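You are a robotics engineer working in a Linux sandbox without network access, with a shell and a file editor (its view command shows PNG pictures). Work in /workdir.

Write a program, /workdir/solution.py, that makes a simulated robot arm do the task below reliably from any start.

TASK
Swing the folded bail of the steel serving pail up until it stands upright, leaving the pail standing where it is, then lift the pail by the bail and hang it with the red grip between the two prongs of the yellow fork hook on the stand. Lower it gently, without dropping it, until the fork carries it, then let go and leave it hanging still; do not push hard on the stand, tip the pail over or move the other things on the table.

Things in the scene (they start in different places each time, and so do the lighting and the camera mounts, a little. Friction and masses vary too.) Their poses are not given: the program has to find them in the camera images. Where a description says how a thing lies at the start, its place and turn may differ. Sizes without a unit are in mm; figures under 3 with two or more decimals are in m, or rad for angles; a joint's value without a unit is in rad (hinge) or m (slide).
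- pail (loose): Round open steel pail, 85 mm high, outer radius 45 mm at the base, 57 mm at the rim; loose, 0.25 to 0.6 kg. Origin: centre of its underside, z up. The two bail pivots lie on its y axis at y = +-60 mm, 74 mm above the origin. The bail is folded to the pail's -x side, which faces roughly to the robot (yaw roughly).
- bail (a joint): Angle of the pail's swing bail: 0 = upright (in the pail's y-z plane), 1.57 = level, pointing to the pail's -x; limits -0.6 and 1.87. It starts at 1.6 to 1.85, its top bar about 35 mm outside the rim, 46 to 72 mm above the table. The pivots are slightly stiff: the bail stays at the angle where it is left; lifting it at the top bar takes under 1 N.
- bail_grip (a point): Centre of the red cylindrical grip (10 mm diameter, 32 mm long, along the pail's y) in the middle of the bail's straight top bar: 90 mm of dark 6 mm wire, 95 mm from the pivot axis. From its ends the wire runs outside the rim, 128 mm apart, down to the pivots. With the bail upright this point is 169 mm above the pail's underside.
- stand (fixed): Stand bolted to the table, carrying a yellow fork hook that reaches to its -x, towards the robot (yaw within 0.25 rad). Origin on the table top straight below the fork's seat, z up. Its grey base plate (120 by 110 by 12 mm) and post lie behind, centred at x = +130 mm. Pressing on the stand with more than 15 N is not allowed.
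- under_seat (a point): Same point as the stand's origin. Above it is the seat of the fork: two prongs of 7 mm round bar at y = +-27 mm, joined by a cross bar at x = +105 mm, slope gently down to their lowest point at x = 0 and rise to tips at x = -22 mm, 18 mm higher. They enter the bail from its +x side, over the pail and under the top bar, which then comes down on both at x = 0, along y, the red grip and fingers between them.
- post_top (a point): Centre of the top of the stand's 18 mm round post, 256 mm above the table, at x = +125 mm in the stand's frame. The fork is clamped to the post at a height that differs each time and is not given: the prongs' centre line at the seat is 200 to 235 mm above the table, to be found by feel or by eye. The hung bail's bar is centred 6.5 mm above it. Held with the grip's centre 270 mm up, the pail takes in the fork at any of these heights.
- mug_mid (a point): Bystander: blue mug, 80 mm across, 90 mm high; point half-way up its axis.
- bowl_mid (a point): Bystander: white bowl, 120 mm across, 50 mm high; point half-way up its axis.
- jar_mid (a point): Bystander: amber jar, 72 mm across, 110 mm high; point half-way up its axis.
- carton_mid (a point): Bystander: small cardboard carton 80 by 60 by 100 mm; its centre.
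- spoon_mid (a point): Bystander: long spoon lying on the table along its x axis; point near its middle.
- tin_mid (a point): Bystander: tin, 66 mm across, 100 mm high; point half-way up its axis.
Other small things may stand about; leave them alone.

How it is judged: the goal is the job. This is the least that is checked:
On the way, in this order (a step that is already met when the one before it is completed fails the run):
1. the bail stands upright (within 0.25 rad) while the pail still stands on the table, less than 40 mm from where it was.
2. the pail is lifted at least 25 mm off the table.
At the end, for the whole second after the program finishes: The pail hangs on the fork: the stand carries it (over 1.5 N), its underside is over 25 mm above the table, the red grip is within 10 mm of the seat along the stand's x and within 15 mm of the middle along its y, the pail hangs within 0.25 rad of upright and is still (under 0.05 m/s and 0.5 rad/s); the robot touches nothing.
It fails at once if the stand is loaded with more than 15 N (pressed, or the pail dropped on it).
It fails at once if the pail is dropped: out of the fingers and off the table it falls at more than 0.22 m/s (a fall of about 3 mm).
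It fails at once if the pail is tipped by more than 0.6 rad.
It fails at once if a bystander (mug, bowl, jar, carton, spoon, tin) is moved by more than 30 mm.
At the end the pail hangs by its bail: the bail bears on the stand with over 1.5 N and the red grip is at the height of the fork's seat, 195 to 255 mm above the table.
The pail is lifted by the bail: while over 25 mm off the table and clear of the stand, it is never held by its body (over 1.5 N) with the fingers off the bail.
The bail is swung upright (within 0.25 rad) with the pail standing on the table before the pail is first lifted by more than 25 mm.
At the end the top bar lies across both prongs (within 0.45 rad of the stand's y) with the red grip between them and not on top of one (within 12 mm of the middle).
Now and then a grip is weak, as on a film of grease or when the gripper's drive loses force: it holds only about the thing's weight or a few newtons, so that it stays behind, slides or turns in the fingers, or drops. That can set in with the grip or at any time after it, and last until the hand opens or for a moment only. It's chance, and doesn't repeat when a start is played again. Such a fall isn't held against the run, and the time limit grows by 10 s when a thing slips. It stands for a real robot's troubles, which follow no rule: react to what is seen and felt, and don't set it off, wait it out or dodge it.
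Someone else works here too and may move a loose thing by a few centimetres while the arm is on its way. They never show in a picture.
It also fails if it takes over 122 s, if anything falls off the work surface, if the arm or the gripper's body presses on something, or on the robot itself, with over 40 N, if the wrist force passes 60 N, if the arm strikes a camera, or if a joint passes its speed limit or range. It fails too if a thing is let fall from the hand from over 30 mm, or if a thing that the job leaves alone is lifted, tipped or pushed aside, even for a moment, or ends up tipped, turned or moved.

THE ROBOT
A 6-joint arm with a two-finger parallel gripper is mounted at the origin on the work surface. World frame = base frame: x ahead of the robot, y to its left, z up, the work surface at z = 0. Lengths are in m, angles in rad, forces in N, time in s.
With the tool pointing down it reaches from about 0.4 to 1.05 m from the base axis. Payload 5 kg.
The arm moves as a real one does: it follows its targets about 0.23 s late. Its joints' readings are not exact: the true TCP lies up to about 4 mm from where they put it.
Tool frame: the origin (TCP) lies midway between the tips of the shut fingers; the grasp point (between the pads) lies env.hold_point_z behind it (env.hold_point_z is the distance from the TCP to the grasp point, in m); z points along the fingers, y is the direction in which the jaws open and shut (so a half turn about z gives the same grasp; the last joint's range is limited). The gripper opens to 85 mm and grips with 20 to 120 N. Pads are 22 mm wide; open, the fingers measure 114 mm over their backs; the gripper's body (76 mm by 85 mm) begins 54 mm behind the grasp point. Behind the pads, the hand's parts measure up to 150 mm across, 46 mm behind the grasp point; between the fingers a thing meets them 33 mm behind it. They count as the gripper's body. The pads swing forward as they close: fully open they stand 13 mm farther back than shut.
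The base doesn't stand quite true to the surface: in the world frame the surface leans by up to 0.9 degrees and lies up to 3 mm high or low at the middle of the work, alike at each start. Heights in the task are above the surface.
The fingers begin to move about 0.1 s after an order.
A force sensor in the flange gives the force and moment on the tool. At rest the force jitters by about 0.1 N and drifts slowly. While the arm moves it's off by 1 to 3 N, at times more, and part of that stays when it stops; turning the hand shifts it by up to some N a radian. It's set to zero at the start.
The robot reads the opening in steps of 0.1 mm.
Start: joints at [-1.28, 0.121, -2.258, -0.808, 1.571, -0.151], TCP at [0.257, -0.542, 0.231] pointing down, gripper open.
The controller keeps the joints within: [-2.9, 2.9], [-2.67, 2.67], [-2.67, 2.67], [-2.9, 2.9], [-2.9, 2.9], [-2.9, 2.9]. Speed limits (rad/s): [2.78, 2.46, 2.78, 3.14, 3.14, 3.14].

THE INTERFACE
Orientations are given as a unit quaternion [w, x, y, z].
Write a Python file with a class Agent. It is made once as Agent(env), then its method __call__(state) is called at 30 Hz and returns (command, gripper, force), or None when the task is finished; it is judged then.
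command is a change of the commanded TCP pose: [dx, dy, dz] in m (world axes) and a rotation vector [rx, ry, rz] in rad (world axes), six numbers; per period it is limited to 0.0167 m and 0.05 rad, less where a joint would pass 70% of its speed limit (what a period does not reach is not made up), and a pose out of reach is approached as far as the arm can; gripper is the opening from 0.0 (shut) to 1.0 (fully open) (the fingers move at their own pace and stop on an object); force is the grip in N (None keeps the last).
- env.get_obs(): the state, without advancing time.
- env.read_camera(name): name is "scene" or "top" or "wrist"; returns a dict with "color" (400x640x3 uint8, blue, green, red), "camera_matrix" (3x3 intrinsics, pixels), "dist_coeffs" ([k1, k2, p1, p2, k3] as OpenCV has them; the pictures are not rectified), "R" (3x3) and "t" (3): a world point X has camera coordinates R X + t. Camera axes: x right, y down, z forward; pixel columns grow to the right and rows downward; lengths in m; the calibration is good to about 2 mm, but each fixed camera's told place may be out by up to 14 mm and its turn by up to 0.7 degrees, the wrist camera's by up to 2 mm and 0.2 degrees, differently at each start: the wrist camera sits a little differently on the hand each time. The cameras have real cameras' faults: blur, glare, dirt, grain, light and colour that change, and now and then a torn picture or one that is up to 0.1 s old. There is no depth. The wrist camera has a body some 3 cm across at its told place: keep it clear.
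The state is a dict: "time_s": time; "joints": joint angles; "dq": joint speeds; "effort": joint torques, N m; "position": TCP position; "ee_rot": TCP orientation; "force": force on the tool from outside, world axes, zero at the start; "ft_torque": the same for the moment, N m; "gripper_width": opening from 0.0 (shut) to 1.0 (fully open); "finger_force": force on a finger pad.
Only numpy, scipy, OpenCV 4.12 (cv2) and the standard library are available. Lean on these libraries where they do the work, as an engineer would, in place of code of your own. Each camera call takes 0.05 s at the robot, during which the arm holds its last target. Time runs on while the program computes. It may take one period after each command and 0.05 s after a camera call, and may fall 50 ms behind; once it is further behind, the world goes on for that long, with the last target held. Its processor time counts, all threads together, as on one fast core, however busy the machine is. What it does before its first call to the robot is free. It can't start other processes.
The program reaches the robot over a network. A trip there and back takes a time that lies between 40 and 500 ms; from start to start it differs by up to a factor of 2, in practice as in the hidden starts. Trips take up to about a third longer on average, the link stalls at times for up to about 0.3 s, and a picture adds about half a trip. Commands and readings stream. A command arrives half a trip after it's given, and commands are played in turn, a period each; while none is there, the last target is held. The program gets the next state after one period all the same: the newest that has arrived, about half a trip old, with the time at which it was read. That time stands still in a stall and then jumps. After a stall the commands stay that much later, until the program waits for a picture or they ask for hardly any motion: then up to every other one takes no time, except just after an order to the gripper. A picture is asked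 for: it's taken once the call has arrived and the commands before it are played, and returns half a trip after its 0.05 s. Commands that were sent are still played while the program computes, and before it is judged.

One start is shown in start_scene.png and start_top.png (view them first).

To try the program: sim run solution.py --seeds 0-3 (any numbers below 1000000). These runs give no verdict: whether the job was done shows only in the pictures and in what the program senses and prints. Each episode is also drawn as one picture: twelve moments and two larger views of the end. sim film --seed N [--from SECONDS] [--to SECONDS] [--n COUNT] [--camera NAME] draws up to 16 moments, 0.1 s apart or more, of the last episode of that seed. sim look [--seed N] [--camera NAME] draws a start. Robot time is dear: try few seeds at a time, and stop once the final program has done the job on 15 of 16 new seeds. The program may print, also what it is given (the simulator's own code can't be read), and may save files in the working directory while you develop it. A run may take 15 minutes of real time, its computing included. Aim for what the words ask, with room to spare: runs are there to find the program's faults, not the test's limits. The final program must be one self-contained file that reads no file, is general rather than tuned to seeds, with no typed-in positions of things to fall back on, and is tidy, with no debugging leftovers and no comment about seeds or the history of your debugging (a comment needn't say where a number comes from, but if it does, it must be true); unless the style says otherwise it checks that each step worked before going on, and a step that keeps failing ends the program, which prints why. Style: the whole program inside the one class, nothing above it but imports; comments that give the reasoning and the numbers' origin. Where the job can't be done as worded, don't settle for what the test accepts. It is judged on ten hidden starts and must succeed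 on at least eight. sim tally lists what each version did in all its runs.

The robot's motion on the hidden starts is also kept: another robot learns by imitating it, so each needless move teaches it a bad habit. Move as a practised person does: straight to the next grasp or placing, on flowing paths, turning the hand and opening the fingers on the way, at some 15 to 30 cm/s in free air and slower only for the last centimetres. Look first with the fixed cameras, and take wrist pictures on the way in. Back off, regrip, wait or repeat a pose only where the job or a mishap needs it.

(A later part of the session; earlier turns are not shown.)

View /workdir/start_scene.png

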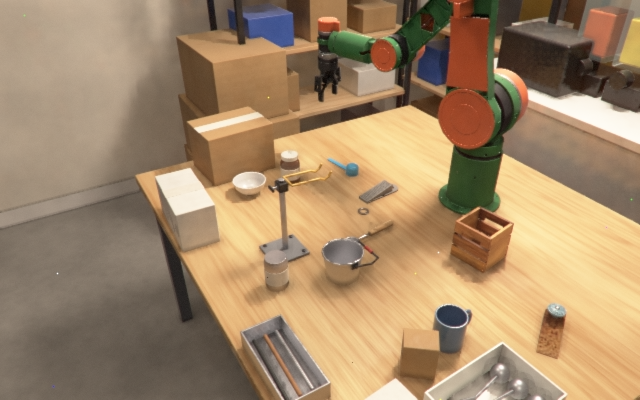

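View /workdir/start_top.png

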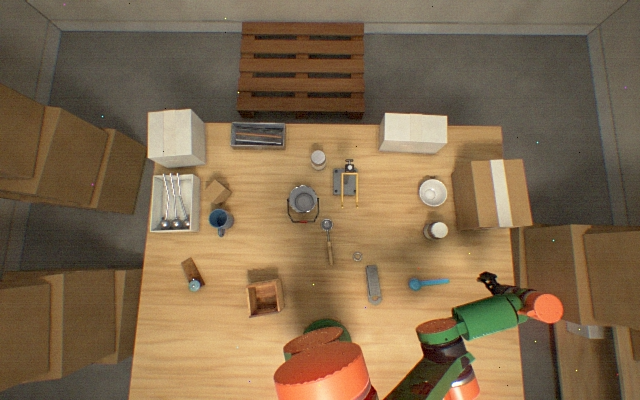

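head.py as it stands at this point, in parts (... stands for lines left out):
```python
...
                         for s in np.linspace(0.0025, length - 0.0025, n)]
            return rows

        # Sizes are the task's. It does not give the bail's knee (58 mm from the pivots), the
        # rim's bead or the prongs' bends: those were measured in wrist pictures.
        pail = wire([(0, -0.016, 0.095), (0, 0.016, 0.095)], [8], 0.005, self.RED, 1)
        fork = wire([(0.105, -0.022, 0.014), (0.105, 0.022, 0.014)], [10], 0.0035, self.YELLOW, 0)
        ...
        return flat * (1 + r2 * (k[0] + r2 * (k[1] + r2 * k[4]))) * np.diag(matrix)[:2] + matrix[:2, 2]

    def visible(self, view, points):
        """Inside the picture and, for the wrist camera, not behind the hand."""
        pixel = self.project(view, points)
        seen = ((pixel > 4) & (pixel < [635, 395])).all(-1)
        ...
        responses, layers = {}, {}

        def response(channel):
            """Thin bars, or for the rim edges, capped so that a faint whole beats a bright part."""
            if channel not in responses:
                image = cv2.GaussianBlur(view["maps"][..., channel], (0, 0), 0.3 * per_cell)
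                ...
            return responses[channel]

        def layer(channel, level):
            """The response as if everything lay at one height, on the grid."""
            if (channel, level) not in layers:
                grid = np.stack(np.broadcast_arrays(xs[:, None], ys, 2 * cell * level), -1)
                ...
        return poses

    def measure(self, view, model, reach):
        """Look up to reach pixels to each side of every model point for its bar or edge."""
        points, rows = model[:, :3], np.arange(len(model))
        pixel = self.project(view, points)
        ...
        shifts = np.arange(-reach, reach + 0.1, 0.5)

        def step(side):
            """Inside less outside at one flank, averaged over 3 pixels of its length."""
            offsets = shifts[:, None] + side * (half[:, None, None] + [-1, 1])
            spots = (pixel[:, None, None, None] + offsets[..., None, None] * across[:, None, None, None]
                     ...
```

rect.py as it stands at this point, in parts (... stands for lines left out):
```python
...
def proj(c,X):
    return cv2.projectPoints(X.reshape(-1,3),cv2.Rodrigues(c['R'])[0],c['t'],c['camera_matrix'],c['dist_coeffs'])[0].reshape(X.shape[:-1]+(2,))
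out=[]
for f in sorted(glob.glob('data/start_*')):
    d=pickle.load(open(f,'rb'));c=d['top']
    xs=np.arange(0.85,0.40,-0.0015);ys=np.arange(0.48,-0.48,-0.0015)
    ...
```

```bash
cd /workdir; cat > solution.py <<'E'
import itertools

import cv2
import numpy as np
from scipy.ndimage import uniform_filter1d
from scipy.optimize import approx_fprime
from scipy.spatial.transform import Rotation


class Agent:
    """Swings the pail's bail upright, lifts the pail by it and hangs it on the fork.

    A fixed camera finds pail and fork to some 2 cm; the wrist camera then fits wire models of
    them to some 2 mm. The red grip is pinched lightly, so that it can turn between the pads
    during the swing, and squeezed for the carry. The last millimetres to the seat go by feel.

    Poses:  hand [x, y, z, yaw, tilt, roll],  pail [x, y, z, yaw, bail angle],  fork [x, y, z, yaw]
    of its seat. The jaws close along the yaw's direction, and a positive tilt leans the hand
    back towards the robot. The steps are generators that yield one command per period.
    """

    PERIOD = 1 / 30
    STROKE = 0.085
    OPEN = 0.026            # 8 mm to each side of the grip; much wider and a finger meets the rim
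    PINCH = 0.0097          # measured: about 5 N on the 10 mm grip, too little to drag the pail
    SQUEEZE_N = 40          # several times the heaviest pail's 6 N
    TIP_DEPTH = 0.010       # grip's distance from the fingertips: shallow beside the rim ...
    HOLD_DEPTH = 0.016      # ... and near the pads' middle for the carry
    BAR_ON_SEAT = 0.007     # the task's 6.5 mm, and a little more as the bar sits in a V
    CREEP = 0.0015          # contact is stiff (measured: 7 N/mm) and is felt half a second late
    DARK, GREY, RED, YELLOW = range(4)      # the colour channels made in view()
    BAR, RIM, END = range(3)                # kinds of model point: two flanks, outline, grip's end

    class Mishap(Exception):
        """A step did not work; look at the pail again and go on from what is seen."""

    class Stuck(Exception):
        """A step keeps failing or cannot be done."""

    def __init__(self, env):
        self.env = env
        self.pail_parts, self.fork_parts = self.build_models()
        self.job = self.run()
        self.state = None
        self.hand = None            # commanded pose
        self.side = -1              # the wrist camera is on the hand's left (1) or right (-1)
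        self.opening = self.STROKE
        self.carrying = False
        self.pail = self.fork = None

    def __call__(self, state):
        self.state = state
        command = next(self.job, None)
        if command is None:
            return None
        return command, self.opening / self.STROKE, self.SQUEEZE_N

    # ------------------------------------------------------------------ the job

    def run(self):
        try:
            self.survey()
            for attempt in range(6):
                try:
                    if attempt:
                        yield from self.find_pail_again()
                    if not self.seated():
                        yield from self.approach()
                        yield from self.pinch()
                        yield from self.swing()
                        yield from self.carry()
                        yield from self.hook_on()
                        yield from self.let_go()
                    print("Done: the pail hangs on the fork.")
                    return
                except self.Mishap as why:
                    print(f"At {self.state['time_s']:.1f} s: {why}.")
            raise self.Stuck("six attempts have failed")
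        except self.Stuck as why:
            print(f"Giving up: {why}.")

    def survey(self):
        """Find pail and fork in the part of the table that the arm reaches ahead of it."""
        pails = [[0, 0, 0, yaw, 1.72] for yaw in np.arange(-0.9, 0.91, 0.1)]
        forks = [[0, 0, 0.218, yaw] for yaw in np.arange(-0.3, 0.31, 0.075)]
        for camera in ("top", "top", "scene", "scene"):
            view = self.view(self.env.read_camera(camera), fringe=0.002)
            if self.pail is None:
                self.pail = self.locate(view, [0.6, 0], [0.25, 0.45], pails, [0.02, 0.02, 0.001, 0.2, 0.02], 0.68)
            if self.fork is None:
                self.fork = self.locate(view, [0.6, 0], [0.25, 0.45], forks, [0.02, 0.02, 0.001, 0.2], 0.68)
            if self.pail is not None and self.fork is not None:
                break
        else:
            raise self.Stuck("the fixed cameras do not show both pail and fork")
        self.side = max((1, -1), key=lambda side: -self.choose_grasp(side)[0])
        heading = Rotation.from_quat(self.state["ee_rot"], scalar_first=True).apply([1, 0, 0])
        self.hand = np.r_[self.state["position"], np.arctan2(heading[1], heading[0]) - self.side * np.pi / 2, 0, 0]

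    def approach(self):
        """Go to just short of the grip and measure the pail there, as late as can be, because
        it may be moved while the arm is on its way."""
        self.opening = self.OPEN
        for attempt in range(3):
            yield from self.travel(self.viewpoint(self.choose_grasp(self.side)[1], self.side))
            view = yield from self.look()
            _, _, z, yaw, angle = self.pail
            variants = [[0, 0, z, yaw + a, angle + b] for a in np.arange(-0.4, 0.41, 0.1) for b in (-0.1, 0, 0.1)]
            span = 0.07 + 0.03 * attempt
            pail = self.locate(view, self.pail[:2], [span, span], variants, [0.02, 0.02, 0.006, 0.2, 0.15], 0.6)
            if pail is not None:
                self.pail = pail
                # With much of the bail hidden the fit is loose; look again from the right place.
                if self.visible(view, self.placed(pail)[:, :3]).mean() > 0.6:
                    return
        raise self.Mishap("no good view of the pail")

    def pinch(self):
        grasp = self.choose_grasp(self.side)[1]
        path = self.way_in(self.hand, grasp)
        rest = self.state["force"]

        def bumped():   # in motion the sensor errs by 3 N and at times more
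            return np.linalg.norm(self.state["force"] - rest) > 10

        left = np.linalg.norm(path[:, :3] - grasp[:3], axis=1)
        if (yield from self.follow(path, np.clip(0.04 + 2.5 * left, 0, 0.2), until=bumped)):
            yield from self.back_off(0.06)
            raise self.Mishap("the hand met something on its way to the grip")
        yield from self.wait(0.15)      # the arm lags by 0.23 s, the fingers by 0.1 s
        self.opening = self.PINCH
        felt = yield from self.wait(1.5, until=lambda: self.width() < 0.012 and self.state["finger_force"] > 1)
        if not felt:
            yield from self.back_off(0.06)
            raise self.Mishap("the fingers missed the grip")

    def swing(self):
        """Lead the grip round the pivots, then squeeze it and see that the bail stands."""
        yield from self.follow(self.arc(self.hand, self.choose_carry_tilt()), 0.13)
        yield from self.wait(0.15)
        self.opening = 0
        self.pail[4] = 0
        view = yield from self.look(settle=0.15)
        yield from self.wait(0.8, until=lambda: self.width() < 0.0093)
        self.carrying = True
        self.check_hold()
        pail = self.held_pail(view)
        if pail is None:
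            pail = self.held_pail((yield from self.look(settle=0)))
        if pail is None or abs(pail[4]) > 0.15:
            yield from self.back_off(0.06)
            raise self.Mishap("the bail does not stand upright in the fingers")

    def carry(self):
        if self.pail[2] > 0.018:        # already on the fork, but badly: just lift it clear
            path = np.linspace(self.hand, self.hand + [0, 0, 0.03, 0, 0, 0], 20)
        else:
            path = self.way_to_fork(self.hand)
        yield from self.follow(path, 0.25, acceleration=0.6)

    def hook_on(self):
        """Measure the fork and how the pail sits in the hand, thread it on and lower it."""
        for _ in range(3):
            view = yield from self.look()
            variants = [[0, 0, z, self.fork[3] + a] for z in np.arange(0.194, 0.245, 0.008) for a in (-0.08, 0, 0.08)]
            fork = self.locate(view, self.fork[:2], [0.045, 0.045], variants, [0.02, 0.02, 0.02, 0.1], 0.65)
            pail = self.held_pail(view)
            if fork is None or pail is None:
                yield from self.follow(np.linspace(self.hand, self.hand + [0, -0.012 * self.side, 0, 0, 0, 0], 10), 0.1)
                continue
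            self.fork = fork
            start = self.hand.copy()
            in_hand = (self.grip_of(pail) - start[:3]) @ self.frame(start)

            def over_seat(x, z):
                pose = np.r_[fork[:3] + self.turn(fork[3]) @ [x, 0, z], fork[3], start[4:]]
                pose[:3] -= self.frame(pose) @ in_hand
                return pose

            # With the grip 48 mm above the seat the fingertips pass 10 mm above the prongs' tips
            # and the rim 30 mm under the prongs. Vision leaves 4 mm to be covered by feel.
            before = min((self.grip_of(pail) - fork[:3]) @ self.turn(fork[3])[:, 0], 0)
            goal = over_seat(0, self.BAR_ON_SEAT + 0.004)
            corners = [start, over_seat(0.6 * before, 0.048), over_seat(0, 0.048), goal]
            path = self.curve(corners if before < -0.02 else [start, over_seat(0, 0.03), goal], 0.018)
            left = np.linalg.norm(path[:, :3] - goal[:3], axis=1)
            rest = self.state["force"][2]
            yield from self.follow(path, np.clip(0.008 + 4 * left, 0, 0.12))
            if (yield from self.touch_down(rest)):
                return
            yield from self.follow(self.curve([self.hand, corners[2], start], 0.018), 0.1)
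        raise self.Stuck("the fork's seat was not found")

    def touch_down(self, rest):
        """Creep down until the fork takes the weight (2.5 N at least) off the wrist."""
        floor = self.hand[2] - 0.012
        loads, lowest, stamp, stale = [], np.inf, None, 0
        while self.hand[2] > floor:
            stale = stale + 1 if self.state["time_s"] == stamp else 0
            stamp = self.state["time_s"]
            loads.append(self.state["force"][2])
            load = np.mean(loads[-2:])
            if np.abs(self.state["dq"]).max() < 0.02:   # only now is the sensor quiet
                lowest = min(lowest, np.mean(loads[-5:]))
            if load > min(lowest + 1.5, rest + 4):
                # Take back some of the travel that is still under way; a real contact goes on
                # loading all the same, whereas the sensor's wandering does not.
                yield self.command(self.hand + [0, 0, 0.0003, 0, 0, 0])
                level = min(lowest, rest + 2) + 2.6
                if (yield from self.wait(0.6, until=lambda: self.state["force"][2] > level)):
                    return True
                loads, lowest = [], self.state["force"][2] - 0.5
            # Do not go on blind while the link stalls.
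            yield self.command(self.hand - [0, 0, self.CREEP * self.PERIOD * (stale < 2), 0, 0, 0])
        return False

    def let_go(self):
        self.pail = np.r_[self.fork[:2], self.fork[2] + self.BAR_ON_SEAT - 0.169, self.fork[3], 0]
        yield from self.back_off(0.075)
        for _ in range(2):
            view = yield from self.look()
            pail, share = self.fit(view, self.pail, [0.01, 0.01, 0.004, 0.1, 0.1], (14, 7, 3, 2))
            if share > 0.55:
                self.pail = pail
                if self.seated():
                    return
        raise self.Mishap("the pail is not seen hanging in the seat")

    def seated(self):
        """The grip lies in the seat, where it has 7.5 mm of room to each prong, and the pail hangs plumb."""
        offset = (self.grip_of(self.pail) - self.fork[:3]) @ self.turn(self.fork[3]) - [0, 0, self.BAR_ON_SEAT]
        return (np.abs(offset) < [0.008, 0.008, 0.012]).all() and abs(self.pail[4]) < 0.15

    def find_pail_again(self):
        """After a mishap the pail may stand on the table with its bail at any angle, or hang."""
        self.carrying = False
        self.opening = self.OPEN
        yaw, near = self.pail[3], self.pail[:2]
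        for height in (0.26, 0.31, 0.31):
            over_fork = np.linalg.norm(near - self.fork[:2]) < 0.15
            pose = np.r_[near, max(height, 0.3 * over_fork), yaw, 0, 0]
            pose[:3] -= 0.03 * self.frame(pose)[:, 0]
            while not self.reachable(pose[None]) and pose[4] > -0.5:
                pose[4] -= 0.1
            yield from self.travel(pose)
            view = yield from self.look()
            if over_fork:
                forks = [[0, 0, z, self.fork[3]] for z in np.arange(0.194, 0.245, 0.008)]
                fork = self.locate(view, self.fork[:2], [0.045, 0.045], forks, [0.02, 0.02, 0.02, 0.1], 0.65)
                self.fork = self.fork if fork is None else fork
                hung = [[0, 0, self.fork[2] + self.BAR_ON_SEAT - 0.169, self.fork[3] + a, b]
                        for a in (-0.2, 0, 0.2) for b in (-0.2, 0, 0.2)]
                pail = self.locate(view, self.fork[:2], [0.05, 0.04], hung, [0.02, 0.02, 0.01, 0.2, 0.2], 0.6)
                if pail is not None and pail[2] > 0.018:
                    self.pail = pail
                    return
            stood = [[0, 0, 0, yaw + a, b] for a in np.arange(-0.9, 0.91, 0.15) for b in np.arange(-0.6, 1.9, 0.135)]
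            pail = self.locate(view, near, [0.1, 0.1], stood, [0.02, 0.02, 0.006, 0.2, 0.2], 0.6)
            if pail is not None:
                self.pail = pail
                return
        raise self.Stuck("the pail is not to be seen standing or hanging")

    def back_off(self, distance):
        self.carrying = False
        self.opening = self.OPEN
        if not (yield from self.wait(2, until=lambda: self.width() > 0.016)):
            raise self.Stuck("the fingers do not open")
        path = np.linspace(self.hand, self.along_tool(self.hand, -distance), 30)
        yield from self.follow(path, 0.18)

    def width(self):
        return self.state["gripper_width"] * self.STROKE

    def check_hold(self):
        """Squeezed, the grip reads over 8 mm; less means that it has left the fingers."""
        if self.carrying and self.width() < 0.005:
            self.carrying = False
            self.pail[:2], self.pail[3] = self.state["position"][:2], self.hand[3]
            raise self.Mishap("the grip slipped out of the fingers")

    def held_pail(self, view):
        """The pail's pose when its grip is between the pads, or None if it is not seen so."""
        grip = self.along_tool(self.hand, -0.012)
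        pail, share = self.fit(view, np.r_[grip[:2], grip[2] - 0.169, grip[3], 0],
                               [0.005, 0.005, 0.008, 0.02, 0.1], (16, 8, 4, 2))
        return pail if share > 0.5 else None

    # ------------------------------------------------------------------ planning

    def grip_of(self, pail):
        return pail[:3] + self.turn(pail[3]) @ [-0.095 * np.sin(pail[4]), 0, 0.074 + 0.095 * np.cos(pail[4])]

    def frame(self, poses, side=None):
        """Tool axes, as columns, of one hand pose or of many."""
        side = side or self.side
        lean = Rotation.from_euler("ZYX", poses[..., 3:] * [1, -1, 1]).as_matrix()
        return lean @ np.array([[0, side, 0], [side, 0, 0], [0, 0, -1]])

    def along_tool(self, poses, distance):
        poses = np.array(poses)
        poses[..., :3] += np.asarray(distance)[..., None] * self.frame(poses)[..., 2]
        return poses

    def joints(self, poses, side=None):
        """Joint angles, and joint 4's distance from the base axis. The link lengths were fitted
        to the arm's own joint and TCP readings."""
        frame = self.frame(poses, side)
        axis = frame[..., 2]
        wrist = poses[:, :3] - 0.2315 * axis
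        radius = np.maximum(np.hypot(wrist[:, 0], wrist[:, 1]), 0.1)
        q1 = np.arctan2(wrist[:, 1], wrist[:, 0]) - np.arcsin(0.0903 / radius)
        c, s = np.cos(q1), np.sin(q1)
        pitch = np.arctan2(axis[:, 0] * c + axis[:, 1] * s, -axis[:, 2])
        out = np.sqrt(radius ** 2 - 0.0903 ** 2) - 0.2575 * np.cos(pitch)
        up = wrist[:, 2] - 0.3491 - 0.2575 * np.sin(pitch)
        upper, fore = 0.4156, 0.4133
        q3 = -np.arccos(np.clip((out ** 2 + up ** 2 - upper ** 2 - fore ** 2) / (2 * upper * fore), -1, 1))
        q2 = np.arctan2(out, up) + np.arctan2(fore * np.sin(q3), upper + fore * np.cos(q3))
        q5 = np.arccos(axis[:, 0] * s - axis[:, 1] * c)
        link = np.c_[np.cos(pitch) * c, np.cos(pitch) * s, np.sin(pitch)]
        q6 = np.arctan2(-(link * frame[..., 1]).sum(1), (link * frame[..., 0]).sum(1))
        return np.c_[q1, q2, q3, np.pi / 2 - pitch - q2 + q3, q5, q6], out

    def reachable(self, poses, side=None, spare=0.02):
        """Within the joints' ranges (the elbow's binds near the base), and not low by the base column."""
        q, out = self.joints(poses, side)
        limits = np.array([2.9, 2.67, 2.67, 2.9, 2.9, 2.9]) - spare
        return (np.abs(q) < limits).all() and ((out > 0.14) | (poses[:, 2] > 0.2)).all()

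    def clearance(self, poses, points, side=None):
        """Least distance of points from the opened hand: boxes for fingers, knuckles, links, body
        and camera, as centre and half sizes in the tool frame, from the task's sizes."""
        half = self.OPEN / 2
        boxes = np.array([[0, 0, -0.022, 0.013, half + 0.0145, 0.022], [0, 0, -0.055, 0.018, half + 0.033, 0.012],
                          [0, 0, -0.09, 0.02, 0.066, 0.025], [0, 0, -0.18, 0.042, 0.045, 0.108],
                          [0.067, 0.015, -0.142, 0.02, 0.02, 0.02]])
        local = (points - poses[:, None, :3]) @ self.frame(poses, side)
        outside = np.abs(local[..., None, :] - boxes[:, :3]) - boxes[:, 3:]
        return (np.linalg.norm(np.maximum(outside, 0), axis=-1) + np.minimum(outside.max(-1), 0)).min()

    def stand_points(self):
        """Along the fork, and round the post with its clamp."""
        post = [[x, y, z - self.fork[2]] for x in (0.11, 0.16) for y in (-0.015, 0.015) for z in (0.14, 0.2, 0.26)]
        return np.vstack([self.placed(self.fork)[::3, :3], post @ self.turn(self.fork[3]).T + self.fork[:3]])

    def choose_grasp(self, side):
        """Cost and pose of the best grasp. A folded bail lies below the rim, so the hand leans back
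        to keep its knuckles off it; close to the base the elbow allows that only with some roll."""
        grip, stand, carry_tilt = self.grip_of(self.pail), self.stand_points(), self.choose_carry_tilt(side)
        parts = self.placed(self.pail)[:, :3]
        parts = parts[np.linalg.norm(parts - grip, axis=1) > 0.05]
        liked = 0.3 if self.pail[4] > 1.4 else carry_tilt
        facing_stand = side * (self.fork[1] - self.pail[1]) > 0
        options = sorted((abs(tilt - liked) + abs(roll) + 0.1 * facing_stand, tilt, roll) for tilt, roll in
                         itertools.product(liked + np.arange(-6, 5) * 0.1, np.arange(-6, 7) * 0.15))
        best = (np.inf, None)
        for cost, tilt, roll in options:
            if cost >= best[0]:
                break
            grasp = self.along_tool(np.r_[grip, self.pail[3], tilt, roll], self.TIP_DEPTH)
            way = np.linspace(self.viewpoint(grasp, side), grasp, 6)
            if not self.reachable(way, side, 0.04):
                continue
            arc = self.arc(grasp, carry_tilt)[::4]
            to_pail = self.clearance(np.vstack([grasp, arc[:4]]), parts, side)
            to_stand = self.clearance(np.vstack([way, arc]), stand, side)
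            camera_height = grasp[2] + self.frame(grasp, side)[2] @ [0.067, 0.015, -0.142]
            if self.reachable(arc, side, 0.04) and to_pail > -0.001 and to_stand > 0.003:
                cost += (150 * max(0.007 - to_pail, 0) + 15 * max(0.04 - to_stand, 0)
                         + 15 * max(0.14 - camera_height, 0))      # bystanders are up to 0.11 high
                best = min(best, (cost, grasp), key=lambda option: option[0])
        if best[1] is None and (self.hand is not None or side == -1 and self.side is None):
            raise self.Stuck("no way of taking the grip is within reach and clear of pail and stand")
        return best

    def choose_carry_tilt(self, side=None):
        """Leaning back gives the camera a better view of the fork, if the elbow allows it."""
        for tilt in (0.15, 0.07, 0, -0.1, -0.2):
            lifted = self.along_tool(np.r_[self.pail[:3] + [0, 0, 0.169], self.pail[3], tilt, 0], self.HOLD_DEPTH)
            lowest = np.r_[self.fork[:2] - [0.025, 0], 0.18, self.fork[3], tilt, 0]     # should the fork be nearer
            if self.reachable(np.vstack([self.way_to_fork(lifted), lowest]), side, 0.04):
                return tilt
        return -0.3

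    def viewpoint(self, grasp, side):
        """Above rim and bystanders whatever the fixed camera's error, and a little aside so that
        the fingers hide less of the pail."""
        frame = self.frame(grasp, side)
        pose = self.along_tool(grasp, -max(0.085, (0.125 - grasp[2]) / -frame[2, 2]))
        pose[:3] -= 0.03 * frame[:, 0]
        return pose

    def way_in(self, start, grasp):
        return self.curve([start, self.along_tool(grasp, -0.045), grasp], 0.025)

    def arc(self, grasp, tilt):
        """From the grasp to the upright bail. Late in the arc, where the elbow has room, the hand
        takes up its carrying attitude."""
        share = np.linspace(0, 1, 61)
        late = np.clip((share - 0.2) / 0.8, 0, 1)
        late = (late * late * (3 - 2 * late))[:, None]
        angle = self.pail[4] * (1 - share)
        grips = np.c_[-0.095 * np.sin(angle), 0 * angle, 0.074 + 0.095 * np.cos(angle)] @ self.turn(self.pail[3]).T
        poses = np.c_[grips + self.pail[:3], grasp[3:] * (1 - late) + np.array([self.pail[3], tilt, 0]) * late]
        return self.along_tool(poses, self.TIP_DEPTH + (self.HOLD_DEPTH - self.TIP_DEPTH) * late[:, 0])

    def way_to_fork(self, start):
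        """Straight up, over the bystanders (grip 0.295 high: underside 0.126), round the prongs'
        tips to 60 mm before the seat. Near the fork the grip is 0.265 high, the rim under it."""
        turn = self.turn(self.fork[3])
        x, y, _ = (start[:3] - self.fork[:3]) @ turn

        def pose(x, y, yaw):
            return np.r_[self.fork[:2] + turn[:2, :2] @ [x, y], 0.295 - self.HOLD_DEPTH, yaw, start[4:]]

        corners = [start, pose(x, y, start[3]), pose(-0.06, 0, self.fork[3])]
        if abs(y) > 0.06 and x + 0.06 > 0.1 * abs(y):
            corners.insert(2, pose(-0.07, np.clip(y, -0.14, 0.14), self.fork[3]))
        path = self.curve(corners, 0.05)
        gap = np.linalg.norm(path[:, None, :2] - self.stand_points()[:, :2], axis=2).min(1)
        ceiling = np.interp(gap, [0.085, 0.135], [0.265, 0.295]) - self.HOLD_DEPTH
        path[:, 2] = np.minimum(path[:, 2], np.maximum(uniform_filter1d(ceiling, 11, mode="nearest"), start[2]))
        return path

    @staticmethod
    def curve(corners, radius):
        """Poses about 2 mm apart along a polyline whose corners are rounded off."""
        corners = np.array(corners)
        share = np.linspace(0, 1, 40)[:, None]
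        points = [corners[:1]]
        for i in range(1, len(corners) - 1):
            ends = []
            for j in (i - 1, i + 1):
                leg = corners[j] - corners[i]
                most = 0.999 if j in (0, len(corners) - 1) else 0.5
                ends.append(corners[i] + leg * min(radius / (np.linalg.norm(leg[:3]) + 1e-9), most))
            points.append((1 - share) ** 2 * ends[0] + 2 * share * (1 - share) * corners[i] + share ** 2 * ends[1])
        points = np.vstack(points + [corners[-1:]])
        length = np.r_[0, np.cumsum(np.linalg.norm(np.diff(points, axis=0) * [1, 1, 1, 0.05, 0.05, 0.05], axis=1))]
        marks = np.linspace(0, length[-1], int(length[-1] / 0.002) + 5)
        return np.column_stack([np.interp(marks, length, column) for column in points.T])

    # ------------------------------------------------------------------ motion

    def travel(self, goal):
        """The flattest bow to the goal that is within reach and keeps off the stand and the pail."""
        ends, stand = np.array([self.hand, goal]), self.stand_points()
        pail = self.placed(self.pail)[::3, :3]
        middle = ends.mean(0)
        outward = middle[:2] / np.linalg.norm(middle[:2])
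        room = [min(0.05, self.clearance(ends, things) - 0.004) for things in (stand, pail)]
        bows = itertools.product(np.arange(-0.12, 0.25, 0.06), np.arange(0, 0.41, 0.05), (0, -0.3), (0, 0.5))
        for out, up, tilt, late in sorted(bows, key=lambda bow: np.linalg.norm(bow * np.array([1, 1, 0.3, 0.2]))):
            control = middle + late * (goal - middle) + [*(out * outward), up, 0, tilt, 0]
            share = np.linspace(0, 1, 41)[:, None]
            probe = (1 - share) ** 2 * ends[0] + 2 * share * (1 - share) * control + share ** 2 * goal
            if (self.reachable(probe) and self.clearance(probe, stand) > room[0]
                    and self.clearance(probe, pail) > min(room[1], 0.02)):
                yield from self.follow(self.curve([ends[0], control, goal], np.inf), 0.3)
                return
        raise self.Stuck("there is no free path to the pail")

    def follow(self, path, speed, acceleration=0.7, until=None):
        """Move along the poses from rest to rest; True if until() cut the move short."""
        if not self.reachable(path, spare=0.002):
            raise self.Stuck("the path is out of reach")
        steps = np.diff(path, axis=0)
        length = np.linalg.norm(steps[:, :3], axis=1)
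        turned = np.linalg.norm(steps[:, 3:], axis=1)
        stride = np.maximum(np.maximum(length, 0.1 * turned), 1e-7)
        # The controller drops whatever exceeds 1.5 rad/s or 70 % of a joint's speed: stay below.
        seconds = np.maximum(turned / 1.25, (np.abs(np.diff(self.joints(path)[0], axis=0)) / 1.4).max(1))
        top = np.minimum(np.broadcast_to(speed, len(path))[1:], stride / (seconds + 1e-9))
        bend = np.linalg.norm(np.diff(steps[:, :3] / stride[:, None], axis=0), axis=1) / stride[1:]
        pace = np.r_[0, np.minimum(top[:-1], np.sqrt(1.5 * acceleration / (bend + 1e-6))), 0]
        for i in range(1, len(pace)):
            pace[i] = min(pace[i], np.sqrt(pace[i - 1] ** 2 + 2 * acceleration * stride[i - 1]))
        for i in range(len(pace) - 2, -1, -1):
            pace[i] = min(pace[i], np.sqrt(pace[i + 1] ** 2 + 2 * acceleration * stride[i]))
        times = np.r_[0, np.cumsum(2 * stride / (pace[1:] + pace[:-1]))]
        index = np.arange(len(path))
        plan = np.interp(np.arange(-2, times[-1] / self.PERIOD + 3) * self.PERIOD, times, index)
        plan = uniform_filter1d(plan, 5, mode="nearest")[1:]

        def at(place):
            return np.array([np.interp(place, index, column) for column in path.T])

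        for tick, place in enumerate(plan):
            if until and until():
                return True
            if self.carrying and self.width() < 0.005:      # brake along the path, then deal with it
                lost = self.state
                for ahead in np.cumsum(np.linspace(1, 0, 8)) * (place - plan[max(tick - 1, 0)]):
                    yield self.command(at(plan[max(tick - 1, 0)] + ahead))
                self.state = lost
                self.check_hold()
            yield self.command(at(place))
        return False

    def command(self, pose):
        turn = Rotation.from_matrix(self.frame(pose) @ self.frame(self.hand).T).as_rotvec()
        shift, self.hand = pose[:3] - self.hand[:3], pose
        return np.r_[shift, turn]

    def wait(self, seconds, until=None):
        """Hold still; True if until() came true in time."""
        for _ in range(round(seconds / self.PERIOD)):
            self.check_hold()
            if until and until():
                return True
            yield np.zeros(6)
        return False

    def look(self, settle=0.3):
        """A wrist picture, once the lagging arm is slow enough for a stale one not to matter."""
        yield from self.wait(settle)
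        shot = self.env.read_camera("wrist")
        self.state = self.env.get_obs()
        self.check_hold()
        return self.view(shot, fringe=0.005, hand=(self.hand[:3], self.frame(self.hand), self.width()))

    # ------------------------------------------------------------------ models

    def build_models(self):
        """Wire models as rows of [point, tangent, radius, channel, kind, is on the bail]."""
        def wire(corners, counts, radius, channel, on_bail):
            rows = []
            for a, b, n in zip(np.array(corners), np.array(corners[1:]), counts):
                length = np.linalg.norm(b - a)
                along = (b - a) / length
                rows += [[*(a + s * along), *along, radius, channel, self.BAR, on_bail]
                         for s in np.linspace(0.0025, length - 0.0025, n)]
            return rows

        # Sizes are the task's. It does not give the bail's knee (58 mm from the pivots), the
        # rim's bead or the prongs' bends: those were measured in wrist pictures.
        pail = wire([(0, -0.016, 0.095), (0, 0.016, 0.095)], [6], 0.005, self.RED, 1)
        fork = wire([(0.105, -0.022, 0.014), (0.105, 0.022, 0.014)], [10], 0.0035, self.YELLOW, 0)
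        for s in (1, -1):
            pail += [[0, s * 0.016, 0.095, 0, s, 0, 0.005, self.RED, self.END, 1]] * 2
            pail += wire([(0, s * 0.064, 0.010), (0, s * 0.064, 0.058), (0, s * 0.045, 0.095),
                          (0, s * 0.017, 0.095)], [8, 7, 5], 0.003, self.DARK, 1)
            fork += wire([(x, s * 0.027, z) for x, z in ((-0.022, 0.018), (-0.013, 0.006), (0, 0),
                                                         (0.016, 0.006), (0.101, 0.0136))],
                         [3, 3, 4, 14], 0.0035, self.YELLOW, 0)
        pail += [[0.057 * np.cos(a), 0.057 * np.sin(a), 0.084, -np.sin(a), np.cos(a), 0,
                  0.0015, self.GREY, self.RIM, 0] for a in np.arange(30) * np.pi / 15]
        return np.array(pail), np.array(fork)

    @staticmethod
    def turn(yaw):
        c, s = np.cos(yaw), np.sin(yaw)
        return np.array([[c, -s, 0], [s, c, 0], [0, 0, 1]])

    def placed(self, pose):
        """The pail's or the fork's model, as the pose's length says, at that pose."""
        model = (self.pail_parts if len(pose) == 5 else self.fork_parts).copy()
        if len(pose) == 5:
            c, s = np.cos(pose[4]), np.sin(pose[4])
            swing = np.array([[c, 0, s], [0, 1, 0], [-s, 0, c]])
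            bail = model[:, 9] == 1
            model[bail, :3] = model[bail, :3] @ swing + [0, 0, 0.074]
            model[bail, 3:6] = model[bail, 3:6] @ swing
        turn = self.turn(pose[3]).T
        model[:, :3] = model[:, :3] @ turn + pose[:3]
        model[:, 3:6] = model[:, 3:6] @ turn
        return model

    # ------------------------------------------------------------------ vision

    @staticmethod
    def view(shot, fringe, hand=None):
        """Edges in log colours hardly change with the light's brightness or tint. The channels
        show dark wire, steel against wood, the red grip and the yellow fork. The lens draws
        red larger and blue smaller than green by the share fringe, measured in its pictures."""
        b, g, r = cv2.split(cv2.GaussianBlur(shot["color"].astype(np.float32), (0, 0), 0.7))
        cx, cy = shot["camera_matrix"][:2, 2]
        b, r = (cv2.warpAffine(c, np.array([[1 + e, 0, -e * cx], [0, 1 + e, -e * cy]]), c.shape[::-1],
                               borderMode=cv2.BORDER_REPLICATE) for c, e in ((b, fringe), (r, -fringe)))
        b, g, r = (np.log(c + 0.1 * g.mean() + 1) for c in (b, g, r))
        return dict(shot, maps=cv2.merge([-g, b - r, r - g, g - b]), eye=-shot["R"].T @ shot["t"], hand=hand)

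    @staticmethod
    def project(view, points):
        cam = points @ view["R"].T + view["t"]
        flat = cam[..., :2] / np.maximum(cam[..., 2:], 1e-3)
        r2 = np.minimum((flat * flat).sum(-1, keepdims=True), 4)
        k, matrix = view["dist_coeffs"], view["camera_matrix"]
        return flat * (1 + r2 * (k[0] + r2 * (k[1] + r2 * k[4]))) * np.diag(matrix)[:2] + matrix[:2, 2]

    def visible(self, view, points):
        """Inside the picture and, for the wrist camera, not behind the hand."""
        pixel = self.project(view, points)
        seen = ((pixel > 4) & (pixel < [635, 395])).all(1)
        if view["hand"]:
            position, frame, width = view["hand"]
            eye, ray = (view["eye"] - position) @ frame, (points - view["eye"]) @ frame
            for face in (0.014, 0, -0.012):     # where the ray crosses the fingers' slab
                share = (face - eye[0]) / (ray[:, 0] - 1e-9)
                out = np.abs(eye[1] + share * ray[:, 1]) - width / 2
                back = -eye[2] - share * ray[:, 2]
                finger = (back > -0.002) & (out < 0.016)
                links = back > 0.042 + np.maximum(out - 0.033, 0)
                seen &= ~((share > 0) & (share < 1) & ((out > -0.0005) & (finger | links) | (back > 0.073)))
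        return seen

    def locate(self, view, centre, span, variants, spread, least_share):
        """Scan for a model and fit it; None unless enough of it is then seen where it should be."""
        for guess in self.scan(view, centre, span, variants):
            pose, share = self.fit(view, guess, spread, (8, 4, 2, 2) if view["hand"] else (2, 2))
            if share > least_share:
                return pose
        return None

    def scan(self, view, centre, span, variants):
        """Slide each variant (a pose at x = y = 0) over centre +- span; the best two places."""
        cell, rim = 0.004, 32               # 32 cells take in any model's reach from its origin
        nx, ny = (2 * np.ceil(np.array(span) / cell) + 1).astype(int)
        xs = centre[0] + cell * (np.arange(nx + 2 * rim) - nx // 2 - rim)
        ys = centre[1] + cell * (np.arange(ny + 2 * rim) - ny // 2 - rim)
        models = [self.placed(v)[::2] for v in variants]
        height = np.mean([m[:, 2].mean() for m in models])
        per_cell = cell * view["camera_matrix"][0, 0] / np.linalg.norm([*centre, height] - view["eye"])
        responses, layers = {}, {}

        def response(channel):
            """Thin bars, or for the rim edges, capped so that a faint whole beats a bright part."""
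            if channel not in responses:
                image = cv2.GaussianBlur(view["maps"][..., channel], (0, 0), 0.3 * per_cell)
                if channel == self.GREY:
                    image = cv2.magnitude(*(cv2.Sobel(image, -1, i, 1 - i) for i in (0, 1))) * per_cell / 6
                else:
                    size = 2 * int(2 * per_cell + 1.5) + 1
                    image = cv2.morphologyEx(image, cv2.MORPH_TOPHAT, np.ones((size, size), np.uint8))
                image = cv2.GaussianBlur(image / (image + 0.08), (0, 0), 0.6 * per_cell)
                responses[channel] = image - cv2.blur(image, (int(10 * per_cell) | 1,) * 2)
            return responses[channel]

        def layer(channel, level):
            """The response as if everything lay at one height, on the grid."""
            if (channel, level) not in layers:
                grid = np.stack(np.broadcast_arrays(xs[:, None], ys, 2 * cell * level), -1)
                pixel = self.project(view, grid).astype(np.float32)
                layers[channel, level] = cv2.remap(response(channel), pixel, None, cv2.INTER_LINEAR)
            return layers[channel, level]

        best, which = np.full((nx, ny), -np.inf), np.zeros((nx, ny), int)
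        for index, model in enumerate(models):
            total = np.zeros((nx, ny), np.float32)
            for i, j, level, channel in np.rint(model[:, [0, 1, 2, 7]] / [cell, cell, 2 * cell, 1]).astype(int):
                total += layer(channel, level)[rim + i:rim + i + nx, rim + j:rim + j + ny]
            which[total > best] = index
            best = np.maximum(best, total)
        for _ in range(2):
            i, j = np.unravel_index(best.argmax(), best.shape)
            yield np.r_[xs[rim + i], ys[rim + j], variants[which[i, j]][2:]]
            best[max(i - 2, 0):i + 3, max(j - 2, 0):j + 3] = -np.inf

    def measure(self, view, model, reach):
        """Look up to reach pixels to each side of every model point for its bar or edge."""
        points, tangents, rows, ends = model[:, :3], model[:, 3:6], np.arange(len(model)), model[:, 8] == self.END
        pixel = self.project(view, points)
        along = self.project(view, points + 1e-3 * tangents) - pixel
        along /= np.linalg.norm(along, axis=1, keepdims=True) + 1e-9
        across = along[:, ::-1] * [1, -1]
        ray = points - view["eye"]
        flank = np.cross(tangents, ray)
        flank /= np.linalg.norm(flank, axis=1, keepdims=True) + 1e-9
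        half = np.abs(((self.project(view, points + model[:, 6:7] * flank) - pixel) * across).sum(1))
        # The grip's ends are sought along its axis. Red stops at the top of the far end (5 mm
        # from the axis) and at the top of the wire (3 mm) on the end that faces the camera.
        along[ends], across[ends] = across[ends], -along[ends]
        top = np.cross(tangents, flank) * np.where((ray * tangents).sum(1) > 0, 0.005, 0.003)[:, None]
        half[ends] = ((pixel - self.project(view, points + top)) * across).sum(1)[ends]
        shifts = np.arange(-reach, reach + 0.1, 0.5)

        def step(side):
            """Inside less outside at one flank, averaged over 3 pixels of its length."""
            offsets = shifts[:, None] + side * (half[:, None, None] + [-1, 1])
            spots = (pixel[:, None, None, None] + offsets[..., None, None] * across[:, None, None, None]
                     + np.array([[-1.5], [0], [1.5]]) * along[:, None, None, None])
            values = cv2.remap(view["maps"], spots.reshape(len(model), -1, 2).astype(np.float32), None,
                               cv2.INTER_LINEAR, borderMode=cv2.BORDER_REPLICATE)
            values = values.reshape(len(model), -1, 2, 3, 4).mean(3)
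            steps = values[:, :, 0] - values[:, :, 1]
            # A glint can make the wire brighter than the wood, but leaves it greyer.
            steps[..., self.DARK] = np.maximum(steps[..., self.DARK], 1.5 * steps[..., self.GREY])
            return np.maximum(steps[rows, :, model[:, 7].astype(int)], 0)

        outer = step(-1)
        strength = np.where(model[:, 8:9] == self.BAR, np.sqrt(step(1) * outer), outer)
        peak = np.clip(strength.argmax(1), 1, len(shifts) - 2)
        left, most, right = (strength[rows, peak + i] for i in (-1, 0, 1))
        found = (most > 0.02) & (most >= np.maximum(left, right))
        shift = np.where(found, shifts[peak] + 0.25 * (left - right) / np.minimum(left - 2 * most + right, -1e-6), 0)
        seen = self.visible(view, points + ends[:, None] * top)
        return pixel + shift[:, None] * across, across, found & seen, seen

    def fit(self, view, guess, spread, reaches):
        """The pose that lays the model on the picture, and the share of the model's visible points
        that then match. The guess is taken to be good to about spread."""
        # The rim's shiny bead shows its edge a pixel or two in or out, as the light falls. That
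        # offset is one more unknown, so that it does not pass for a change of distance.
        prior = np.r_[spread, 3.0] ** -2.0
        unknowns = guess = np.r_[guess, 0]
        for reach in reaches:
            model = self.placed(unknowns[:-1])
            on_rim = model[:, 8] == self.RIM
            at, across, found, seen = self.measure(view, model, max(reach, 3 * bool(view["hand"])))

            def misfit(trial):
                pixel = self.project(view, self.placed(trial[:-1])[:, :3])
                return (((pixel - at) * across).sum(1) + on_rim * trial[-1])[found]

            if found.sum() < 12:
                return unknowns[:-1], 0
            # Gauss-Newton with Cauchy weights, which discount marks that lie on something else.
            error, slope = misfit(unknowns), approx_fprime(unknowns, misfit, 1e-6)
            step = np.zeros(len(unknowns))
            for scale in np.geomspace(reach, max(0.7, reach / 5), 6):
                weighted = slope.T / (1 + ((error + slope @ step) / scale) ** 2)
                step = np.linalg.solve(weighted @ slope + np.diag(prior), prior * (guess - unknowns) - weighted @ error)
            unknowns = unknowns + step
        return unknowns[:-1], (np.abs(misfit(unknowns)) < 1.3).sum() / max(seen.sum(), 25)
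E
cat > wrap.py <<'E'


_Base = Agent
class Agent(_Base):
    def __init__(s, env):
        import pickle
        s.log=[];s.fits=[];s.marks=[];s.id=None
        super().__init__(env)
        for n in ('approach','pinch','swing','carry','hook_on','touch_down','let_go','find_pail_again'):
            setattr(s,n,s._mk(n,getattr(s,n)))
        s.tag=''
    def _mk(s,n,f):
        def g(*a):
            s.tag=n;s.marks.append('%s %.1f'%(n[:5],s.state['time_s']))
            r=yield from f(*a)
            return r
        return g
    def fit(s,view,guess,spread,reaches):
        r=super().fit(view,guess,spread,reaches)
        if s.id is None: s.id=int(view['color'].sum()%1000000)
        s.fits.append((s.tag,{k:v for k,v in view.items() if k!='maps'},np.array(guess),spread,reaches,r,s.state['time_s']))
        return r
    def __call__(s,st):
        try: r=super().__call__(st)
        except Exception:
            import traceback;traceback.print_exc();print(traceback.format_exc());r=None
        s.log.append((s.tag,st,None if s.hand is None else s.hand.copy(),s.opening))
        if r is None:
            import pickle;pickle.dump((s.fits,s.log,s.side),open('data/r_%d.pkl'%s.id,'wb'));print('data/r_%d.pkl'%s.id,' '.join(s.marks))
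        return r
E
cat > go.sh <<'E'
cat solution.py wrap.py > dev.py; sim run dev.py --seeds $1 > o.txt; cat o.txt
python3 - <<'P'
import re,os
for b in re.split(r'(?m)^(?=seed \d+: )',open('o.txt').read()):
    m=re.match(r'seed (\d+):.*?(data/r_\d+.pkl)',b,re.S)
    if m: os.rename(m[2],'data/run_%d.pkl'%int(m[1]))
P
E
cat > off.py <<'E'
from solution import *
import pickle,glob,time
np.set_printoptions(precision=2,suppress=True,linewidth=200)
for f in sorted(glob.glob('data/start_*')):
    d=pickle.load(open(f,'rb'))
    class E:
        n=0
        def read_camera(s,n): s.n+=1;return d.get(n,d['top'])
    A=Agent(E());A.state=pickle.load(open('data/start_00.pkl','rb'))['st'];t=time.process_time()
    try:
        A.survey();t1=time.process_time()-t;A.opening=A.OPEN;row=[]
        g=A.choose_grasp(A.side)[1];n=len(list(A.travel(A.viewpoint(g,A.side))));t2=time.process_time()-t
        P0=A.pail.copy()
        for dx,th in((0,1.62),(0,1.85),(-.025,1.85)):
            A.pail=P0+[dx,0,0,0,0];A.pail[4]=th
            try:
                c,g2=A.choose_grasp(A.side);row.append((round(c,2),g2[4:],int(A.reachable(A.way_in(A.hand,g2),spare=.002))))
            except A.Stuck as e: row.append('STUCK')
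        A.pail=P0;ct=A.choose_carry_tilt();w=A.way_to_fork(A.arc(g,ct)[-1])
        loc=(w[:,:3]-A.fork[:3])@A.turn(A.fork[3]);near=abs(loc[:,1])<.12
        print(f[-6:-4],A.env.n,A.side,g[4:],'ct',ct,A.reachable(w),'xmax',round(loc[near,0].max(),3),'T',round(n/30,1),*row,round(t1,2),round(t2,2))
    except A.Stuck as e: print(f,e)
E
OMP_NUM_THREADS=1 python3 off.py | sed 's/np.float64//g; s/array//g'
```

```text
00 1 1 [0.3 0. ] ct 0.07 True xmax -0.06 T 3.4 ((0.0), ([0.3, 0. ]), 1) ((0.0), ([0.3, 0. ]), 1) ((0.0), ([0.3, 0. ]), 1) 0.07 0.13
01 1 -1 [0.3 0. ] ct 0.15 True xmax -0.06 T 1.9 ((0.0), ([0.3, 0. ]), 1) ((0.0), ([0.3, 0. ]), 1) ((0.0), ([0.3, 0. ]), 1) 0.06 0.07
02 1 1 [0.3 0. ] ct 0.15 True xmax -0.06 T 3.1 ((0.0), ([0.3, 0. ]), 1) ((0.0), ([0.3, 0. ]), 1) ((0.0), ([0.3, 0. ]), 1) 0.06 0.07
03 1 -1 [0.3 0. ] ct 0.07 True xmax -0.06 T 1.9 ((0.0), ([0.3, 0. ]), 1) ((0.0), ([0.3, 0. ]), 1) ((0.0), ([0.3, 0. ]), 1) 0.06 0.08
04 1 1 [0.3 0. ] ct 0.15 True xmax -0.06 T 3.5 ((0.0), ([0.3, 0. ]), 1) ((0.0), ([0.3, 0. ]), 1) ((0.0), ([0.3, 0. ]), 1) 0.06 0.09
05 1 -1 [0.1 0. ] ct 0.15 True xmax -0.06 T 2.2 ((0.2), ([0.1, 0. ]), 1) ((0.5), ([ 0.5, -0.3]), 1) ((0.8), ([ 0.5, -0.6]), 1) 0.06 0.07
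data/start_06.pkl no way of taking the grip is within reach and clear of pail and stand
07 1 1 [0.1 0. ] ct 0.15 True xmax -0.06 T 2.6 ((0.3), ([0.1, 0. ]), 1) ((0.86), ([0.4, 0.6]), 1) ((1.57), ([0.3 , 0.75]), 1) 0.06 0.07
08 1 1 [0.1 0. ] ct 0.15 True xmax -0.06 T 2.9 ((0.2), ([0.1, 0. ]), 1) ((1.1), ([0.5, 0.9]), 0) ((1.62), ([ 0.4 , -0.75]), 1) 0.06 0.07
09 1 -1 [0.3 0. ] ct 0.15 True xmax -0.06 T 2.3 ((0.0), ([0.3, 0. ]), 1) ((0.0), ([0.3, 0. ]), 1) ((0.0), ([0.3, 0. ]), 1) 0.06 0.07
10 1 -1 [0.2 0. ] ct 0.07 True xmax -0.06 T 3.3 ((0.2), ([0.2, 0. ]), 1) ((0.1), ([0.3, 0. ]), 1) ((0.25), ([ 0.3 , -0.15]), 1) 0.06 0.08
11 1 1 [0.3 0. ] ct 0.15 True xmax -0.055 T 3.5 ((0.0), ([0.3, 0. ]), 1) ((0.0), ([0.3, 0. ]), 1) ((0.15), ([ 0.3 , -0.15]), 1) 0.06 0.09
12 1 -1 [0.3 0. ] ct 0.15 True xmax -0.06 T 2.5 ((0.0), ([0.3, 0. ]), 1) ((0.0), ([0.3, 0. ]), 1) ((0.0), ([0.3, 0. ]), 1) 0.06 0.07
13 1 -1 [0.3 0. ] ct 0.15 True xmax -0.06 T 2.4 ((0.0), ([0.3, 0. ]), 1) ((0.0), ([0.3, 0. ]), 1) ((0.15), ([ 0.3 , -0.15]), 1) 0.06 0.07
14 1 1 [0.2 0. ] ct 0.15 True xmax -0.05 T 2.9 ((0.2), ([0.2, 0. ]), 1) ((0.25), ([0.3 , 0.15]), 1) ((0.74), ([0.3, 0.3]), 1) 0.06 0.07
15 1 -1 [0.3 0. ] ct 0.15 True xmax -0.06 T 3.2 ((0.1), ([0.3, 0. ]), 1) ((0.1), ([0.3, 0. ]), 1) ((0.25), ([ 0.3 , -0.15]), 1) 0.06 0.08
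16 1 -1 [-0.3  0. ] ct 0.07 True xmax -0.051 T 2.3 ((0.6), ([-0.3,  0. ]), 1) STUCK STUCK 0.09 0.13
17 1 1 [-0.2  0. ] ct 0.07 True xmax -0.06 T 2.9 ((0.5), ([-0.2,  0. ]), 1) ((1.99), ([ 0.5, -0.9]), 1) STUCK 0.09 0.13
18 1 -1 [0.3 0. ] ct 0.15 True xmax -0.06 T 2.2 ((0.0), ([0.3, 0. ]), 1) ((0.0), ([0.3, 0. ]), 1) ((0.15), ([ 0.3 , -0.15]), 1) 0.06 0.07
19 1 -1 [0.2 0. ] ct 0.07 True xmax -0.06 T 2.4 ((0.1), ([0.2, 0. ]), 1) ((0.15), ([ 0.3 , -0.15]), 1) ((0.5), ([ 0.5, -0.3]), 1) 0.06 0.07
20 1 1 [0.1 0. ] ct 0.15 True xmax -0.053 T 2.5 ((0.3), ([0.1, 0. ]), 1) ((0.65), ([0.4 , 0.45]), 1) ((0.86), ([0.4, 0.6]), 1) 0.06 0.07
21 1 1 [0.3 0. ] ct 0.15 True xmax -0.06 T 3.5 ((0.0), ([0.3, 0. ]), 1) ((0.0), ([0.3, 0. ]), 1) ((0.0), ([0.3, 0. ]), 1) 0.06 0.08
22 1 -1 [0.3 0. ] ct 0.07 True xmax -0.06 T 2.3 ((0.0), ([0.3, 0. ]), 1) ((0.0), ([0.3, 0. ]), 1) ((0.0), ([0.3, 0. ]), 1) 0.06 0.07
23 1 -1 [ 0.3  -0.15] ct 0.15 True xmax -0.06 T 3.5 ((0.25), ([ 0.3 , -0.15]), 1) ((0.25), ([ 0.3 , -0.15]), 1) ((0.65), ([ 0.4 , -0.45]), 1) 0.06 0.09
24 1 -1 [0.3 0. ] ct 0.07 True xmax -0.06 T 2.5 ((0.0), ([0.3, 0. ]), 1) ((0.0), ([0.3, 0. ]), 1) ((0.35), ([ 0.5 , -0.15]), 1) 0.06 0.07
25 1 -1 [-0.  0.] ct 0.07 True xmax -0.06 T 2.9 ((0.4), ([-0.,  0.]), 1) ((0.65), ([ 0.4 , -0.45]), 1) ((1.13), ([ 0.4 , -0.75]), 1) 0.06 0.08
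26 1 1 [-0.  0.] ct 0.07 True xmax -0.05 T 3.1 ((0.3), ([-0.,  0.]), 1) ((1.99), ([ 0.5, -0.9]), 1) ((1.99), ([ 0.5, -0.9]), 1) 0.06 0.09
27 1 1 [0.2 0. ] ct 0.07 True xmax -0.06 T 2.7 ((0.2), ([0.2, 0. ]), 1) ((0.56), ([0.2, 0. ]), 1) ((0.86), ([0.4, 0.6]), 1) 0.06 0.07
28 1 1 [0.3 0. ] ct -0.2 True xmax -0.06 T 3.6 ((0.0), ([0.3, 0. ]), 1) ((0.0), ([0.3, 0. ]), 1) ((0.0), ([0.3, 0. ]), 1) 0.07 0.11
29 1 -1 [0.3 0. ] ct 0.07 True xmax -0.06 T 3.6 ((0.1), ([0.3, 0. ]), 1) ((0.1), ([0.3, 0. ]), 1) ((0.25), ([ 0.3 , -0.15]), 1) 0.06 0.1
30 1 1 [0.3 0. ] ct 0.07 True xmax -0.06 T 3.7 ((0.0), ([0.3, 0. ]), 1) ((0.0), ([0.3, 0. ]), 1) ((0.6), ([ 0.6, -0.3]), 1) 0.06 0.12
31 1 -1 [-0.1  0. ] ct 0.15 True xmax -0.06 T 2.3 ((0.4), ([-0.1,  0. ]), 1) ((1.72), ([0.3, 0.6]), 1) STUCK 0.06 0.07
32 1 -1 [-0.  0.] ct 0.15 True xmax -0.048 T 2.4 ((0.3), ([-0.,  0.]), 1) ((0.76), ([ 0.4, -0.6]), 1) ((2.12), ([ 0.2, -0.9]), 1) 0.06 0.07
33 1 -1 [0.3 0. ] ct 0.15 True xmax -0.06 T 2.3 ((0.0), ([0.3, 0. ]), 1) ((0.0), ([0.3, 0. ]), 1) ((0.0), ([0.3, 0. ]), 1) 0.06 0.07
34 1 1 [-0.3  0. ] ct 0.15 True xmax -0.05 T 3.2 ((0.5), ([-0.2,  0. ]), 1) STUCK STUCK 0.09 0.13
35 1 1 [0.3 0. ] ct 0.15 True xmax -0.06 T 2.9 ((0.1), ([0.3, 0. ]), 1) ((0.1), ([0.3, 0. ]), 1) ((0.25), ([0.3 , 0.15]), 1) 0.06 0.07
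36 1 1 [-0.  0.] ct 0.15 True xmax -0.06 T 3.0 ((0.3), ([-0.,  0.]), 1) ((1.06), ([ 0.3 , -0.45]), 1) ((1.08), ([ 0.4, -0.6]), 1) 0.06 0.07
37 1 -1 [0.3 0. ] ct 0.15 True xmax -0.06 T 2.1 ((0.0), ([0.3, 0. ]), 1) ((0.0), ([0.3, 0. ]), 1) ((0.0), ([0.3, 0. ]), 1) 0.06 0.07
38 1 1 [-0.  0.] ct 0.15 True xmax -0.06 T 2.8 ((0.3), ([-0.,  0.]), 1) ((1.53), ([ 0.1 , -0.15]), 1) ((1.99), ([ 0.5, -0.9]), 1) 0.06 0.07
39 1 -1 [0.3 0. ] ct 0.15 True xmax -0.06 T 2.0 ((0.0), ([0.3, 0. ]), 1) ((0.0), ([0.3, 0. ]), 1) ((0.0), ([0.3, 0. ]), 1) 0.06 0.07
40 1 -1 [0.1 0. ] ct 0.07 True xmax -0.06 T 2.0 ((0.2), ([0.1, 0. ]), 1) ((0.15), ([ 0.3 , -0.15]), 1) ((0.55), ([ 0.4 , -0.45]), 1) 0.06 0.07
41 1 1 [0.3 0. ] ct 0.15 True xmax -0.06 T 2.9 ((0.0), ([0.3, 0. ]), 1) ((0.0), ([0.3, 0. ]), 1) ((0.0), ([0.3, 0. ]), 1) 0.06 0.07
42 1 1 [0.3 0. ] ct -0.1 True xmax -0.06 T 3.5 ((0.0), ([0.3, 0. ]), 1) ((0.0), ([0.3, 0. ]), 1) ((0.0), ([0.3, 0. ]), 1) 0.06 0.17
43 1 1 [0.3 0. ] ct 0.07 True xmax -0.06 T 3.2 ((0.0), ([0.3, 0. ]), 1) ((0.0), ([0.3, 0. ]), 1) ((0.46), ([0.2, 0. ]), 1) 0.06 0.12
44 1 1 [0.1 0. ] ct 0.15 True xmax -0.06 T 3.4 ((0.2), ([0.1, 0. ]), 1) ((0.76), ([0.4, 0.6]), 1) ((1.47), ([0.3 , 0.75]), 1) 0.06 0.08
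45 1 1 [0.2 0. ] ct 0 True xmax -0.06 T 3.4 ((0.1), ([0.2, 0. ]), 1) ((0.15), ([ 0.3 , -0.15]), 1) ((0.9), ([ 0.6 , -0.45]), 1) 0.06 0.12
46 1 1 [-0.  0.] ct 0.15 True xmax -0.06 T 3.0 ((0.3), ([-0.,  0.]), 1) ((1.62), ([ 0.4 , -0.75]), 1) ((1.99), ([ 0.5, -0.9]), 1) 0.06 0.08
47 1 1 [ 0.1 -0.3] ct 0.07 True xmax -0.06 T 2.9 ((0.45), ([ 0.3 , -0.45]), 1) ((1.06), ([ 0.3 , -0.45]), 1) ((2.05), ([ 0.3 , -0.75]), 1) 0.07 0.09
```

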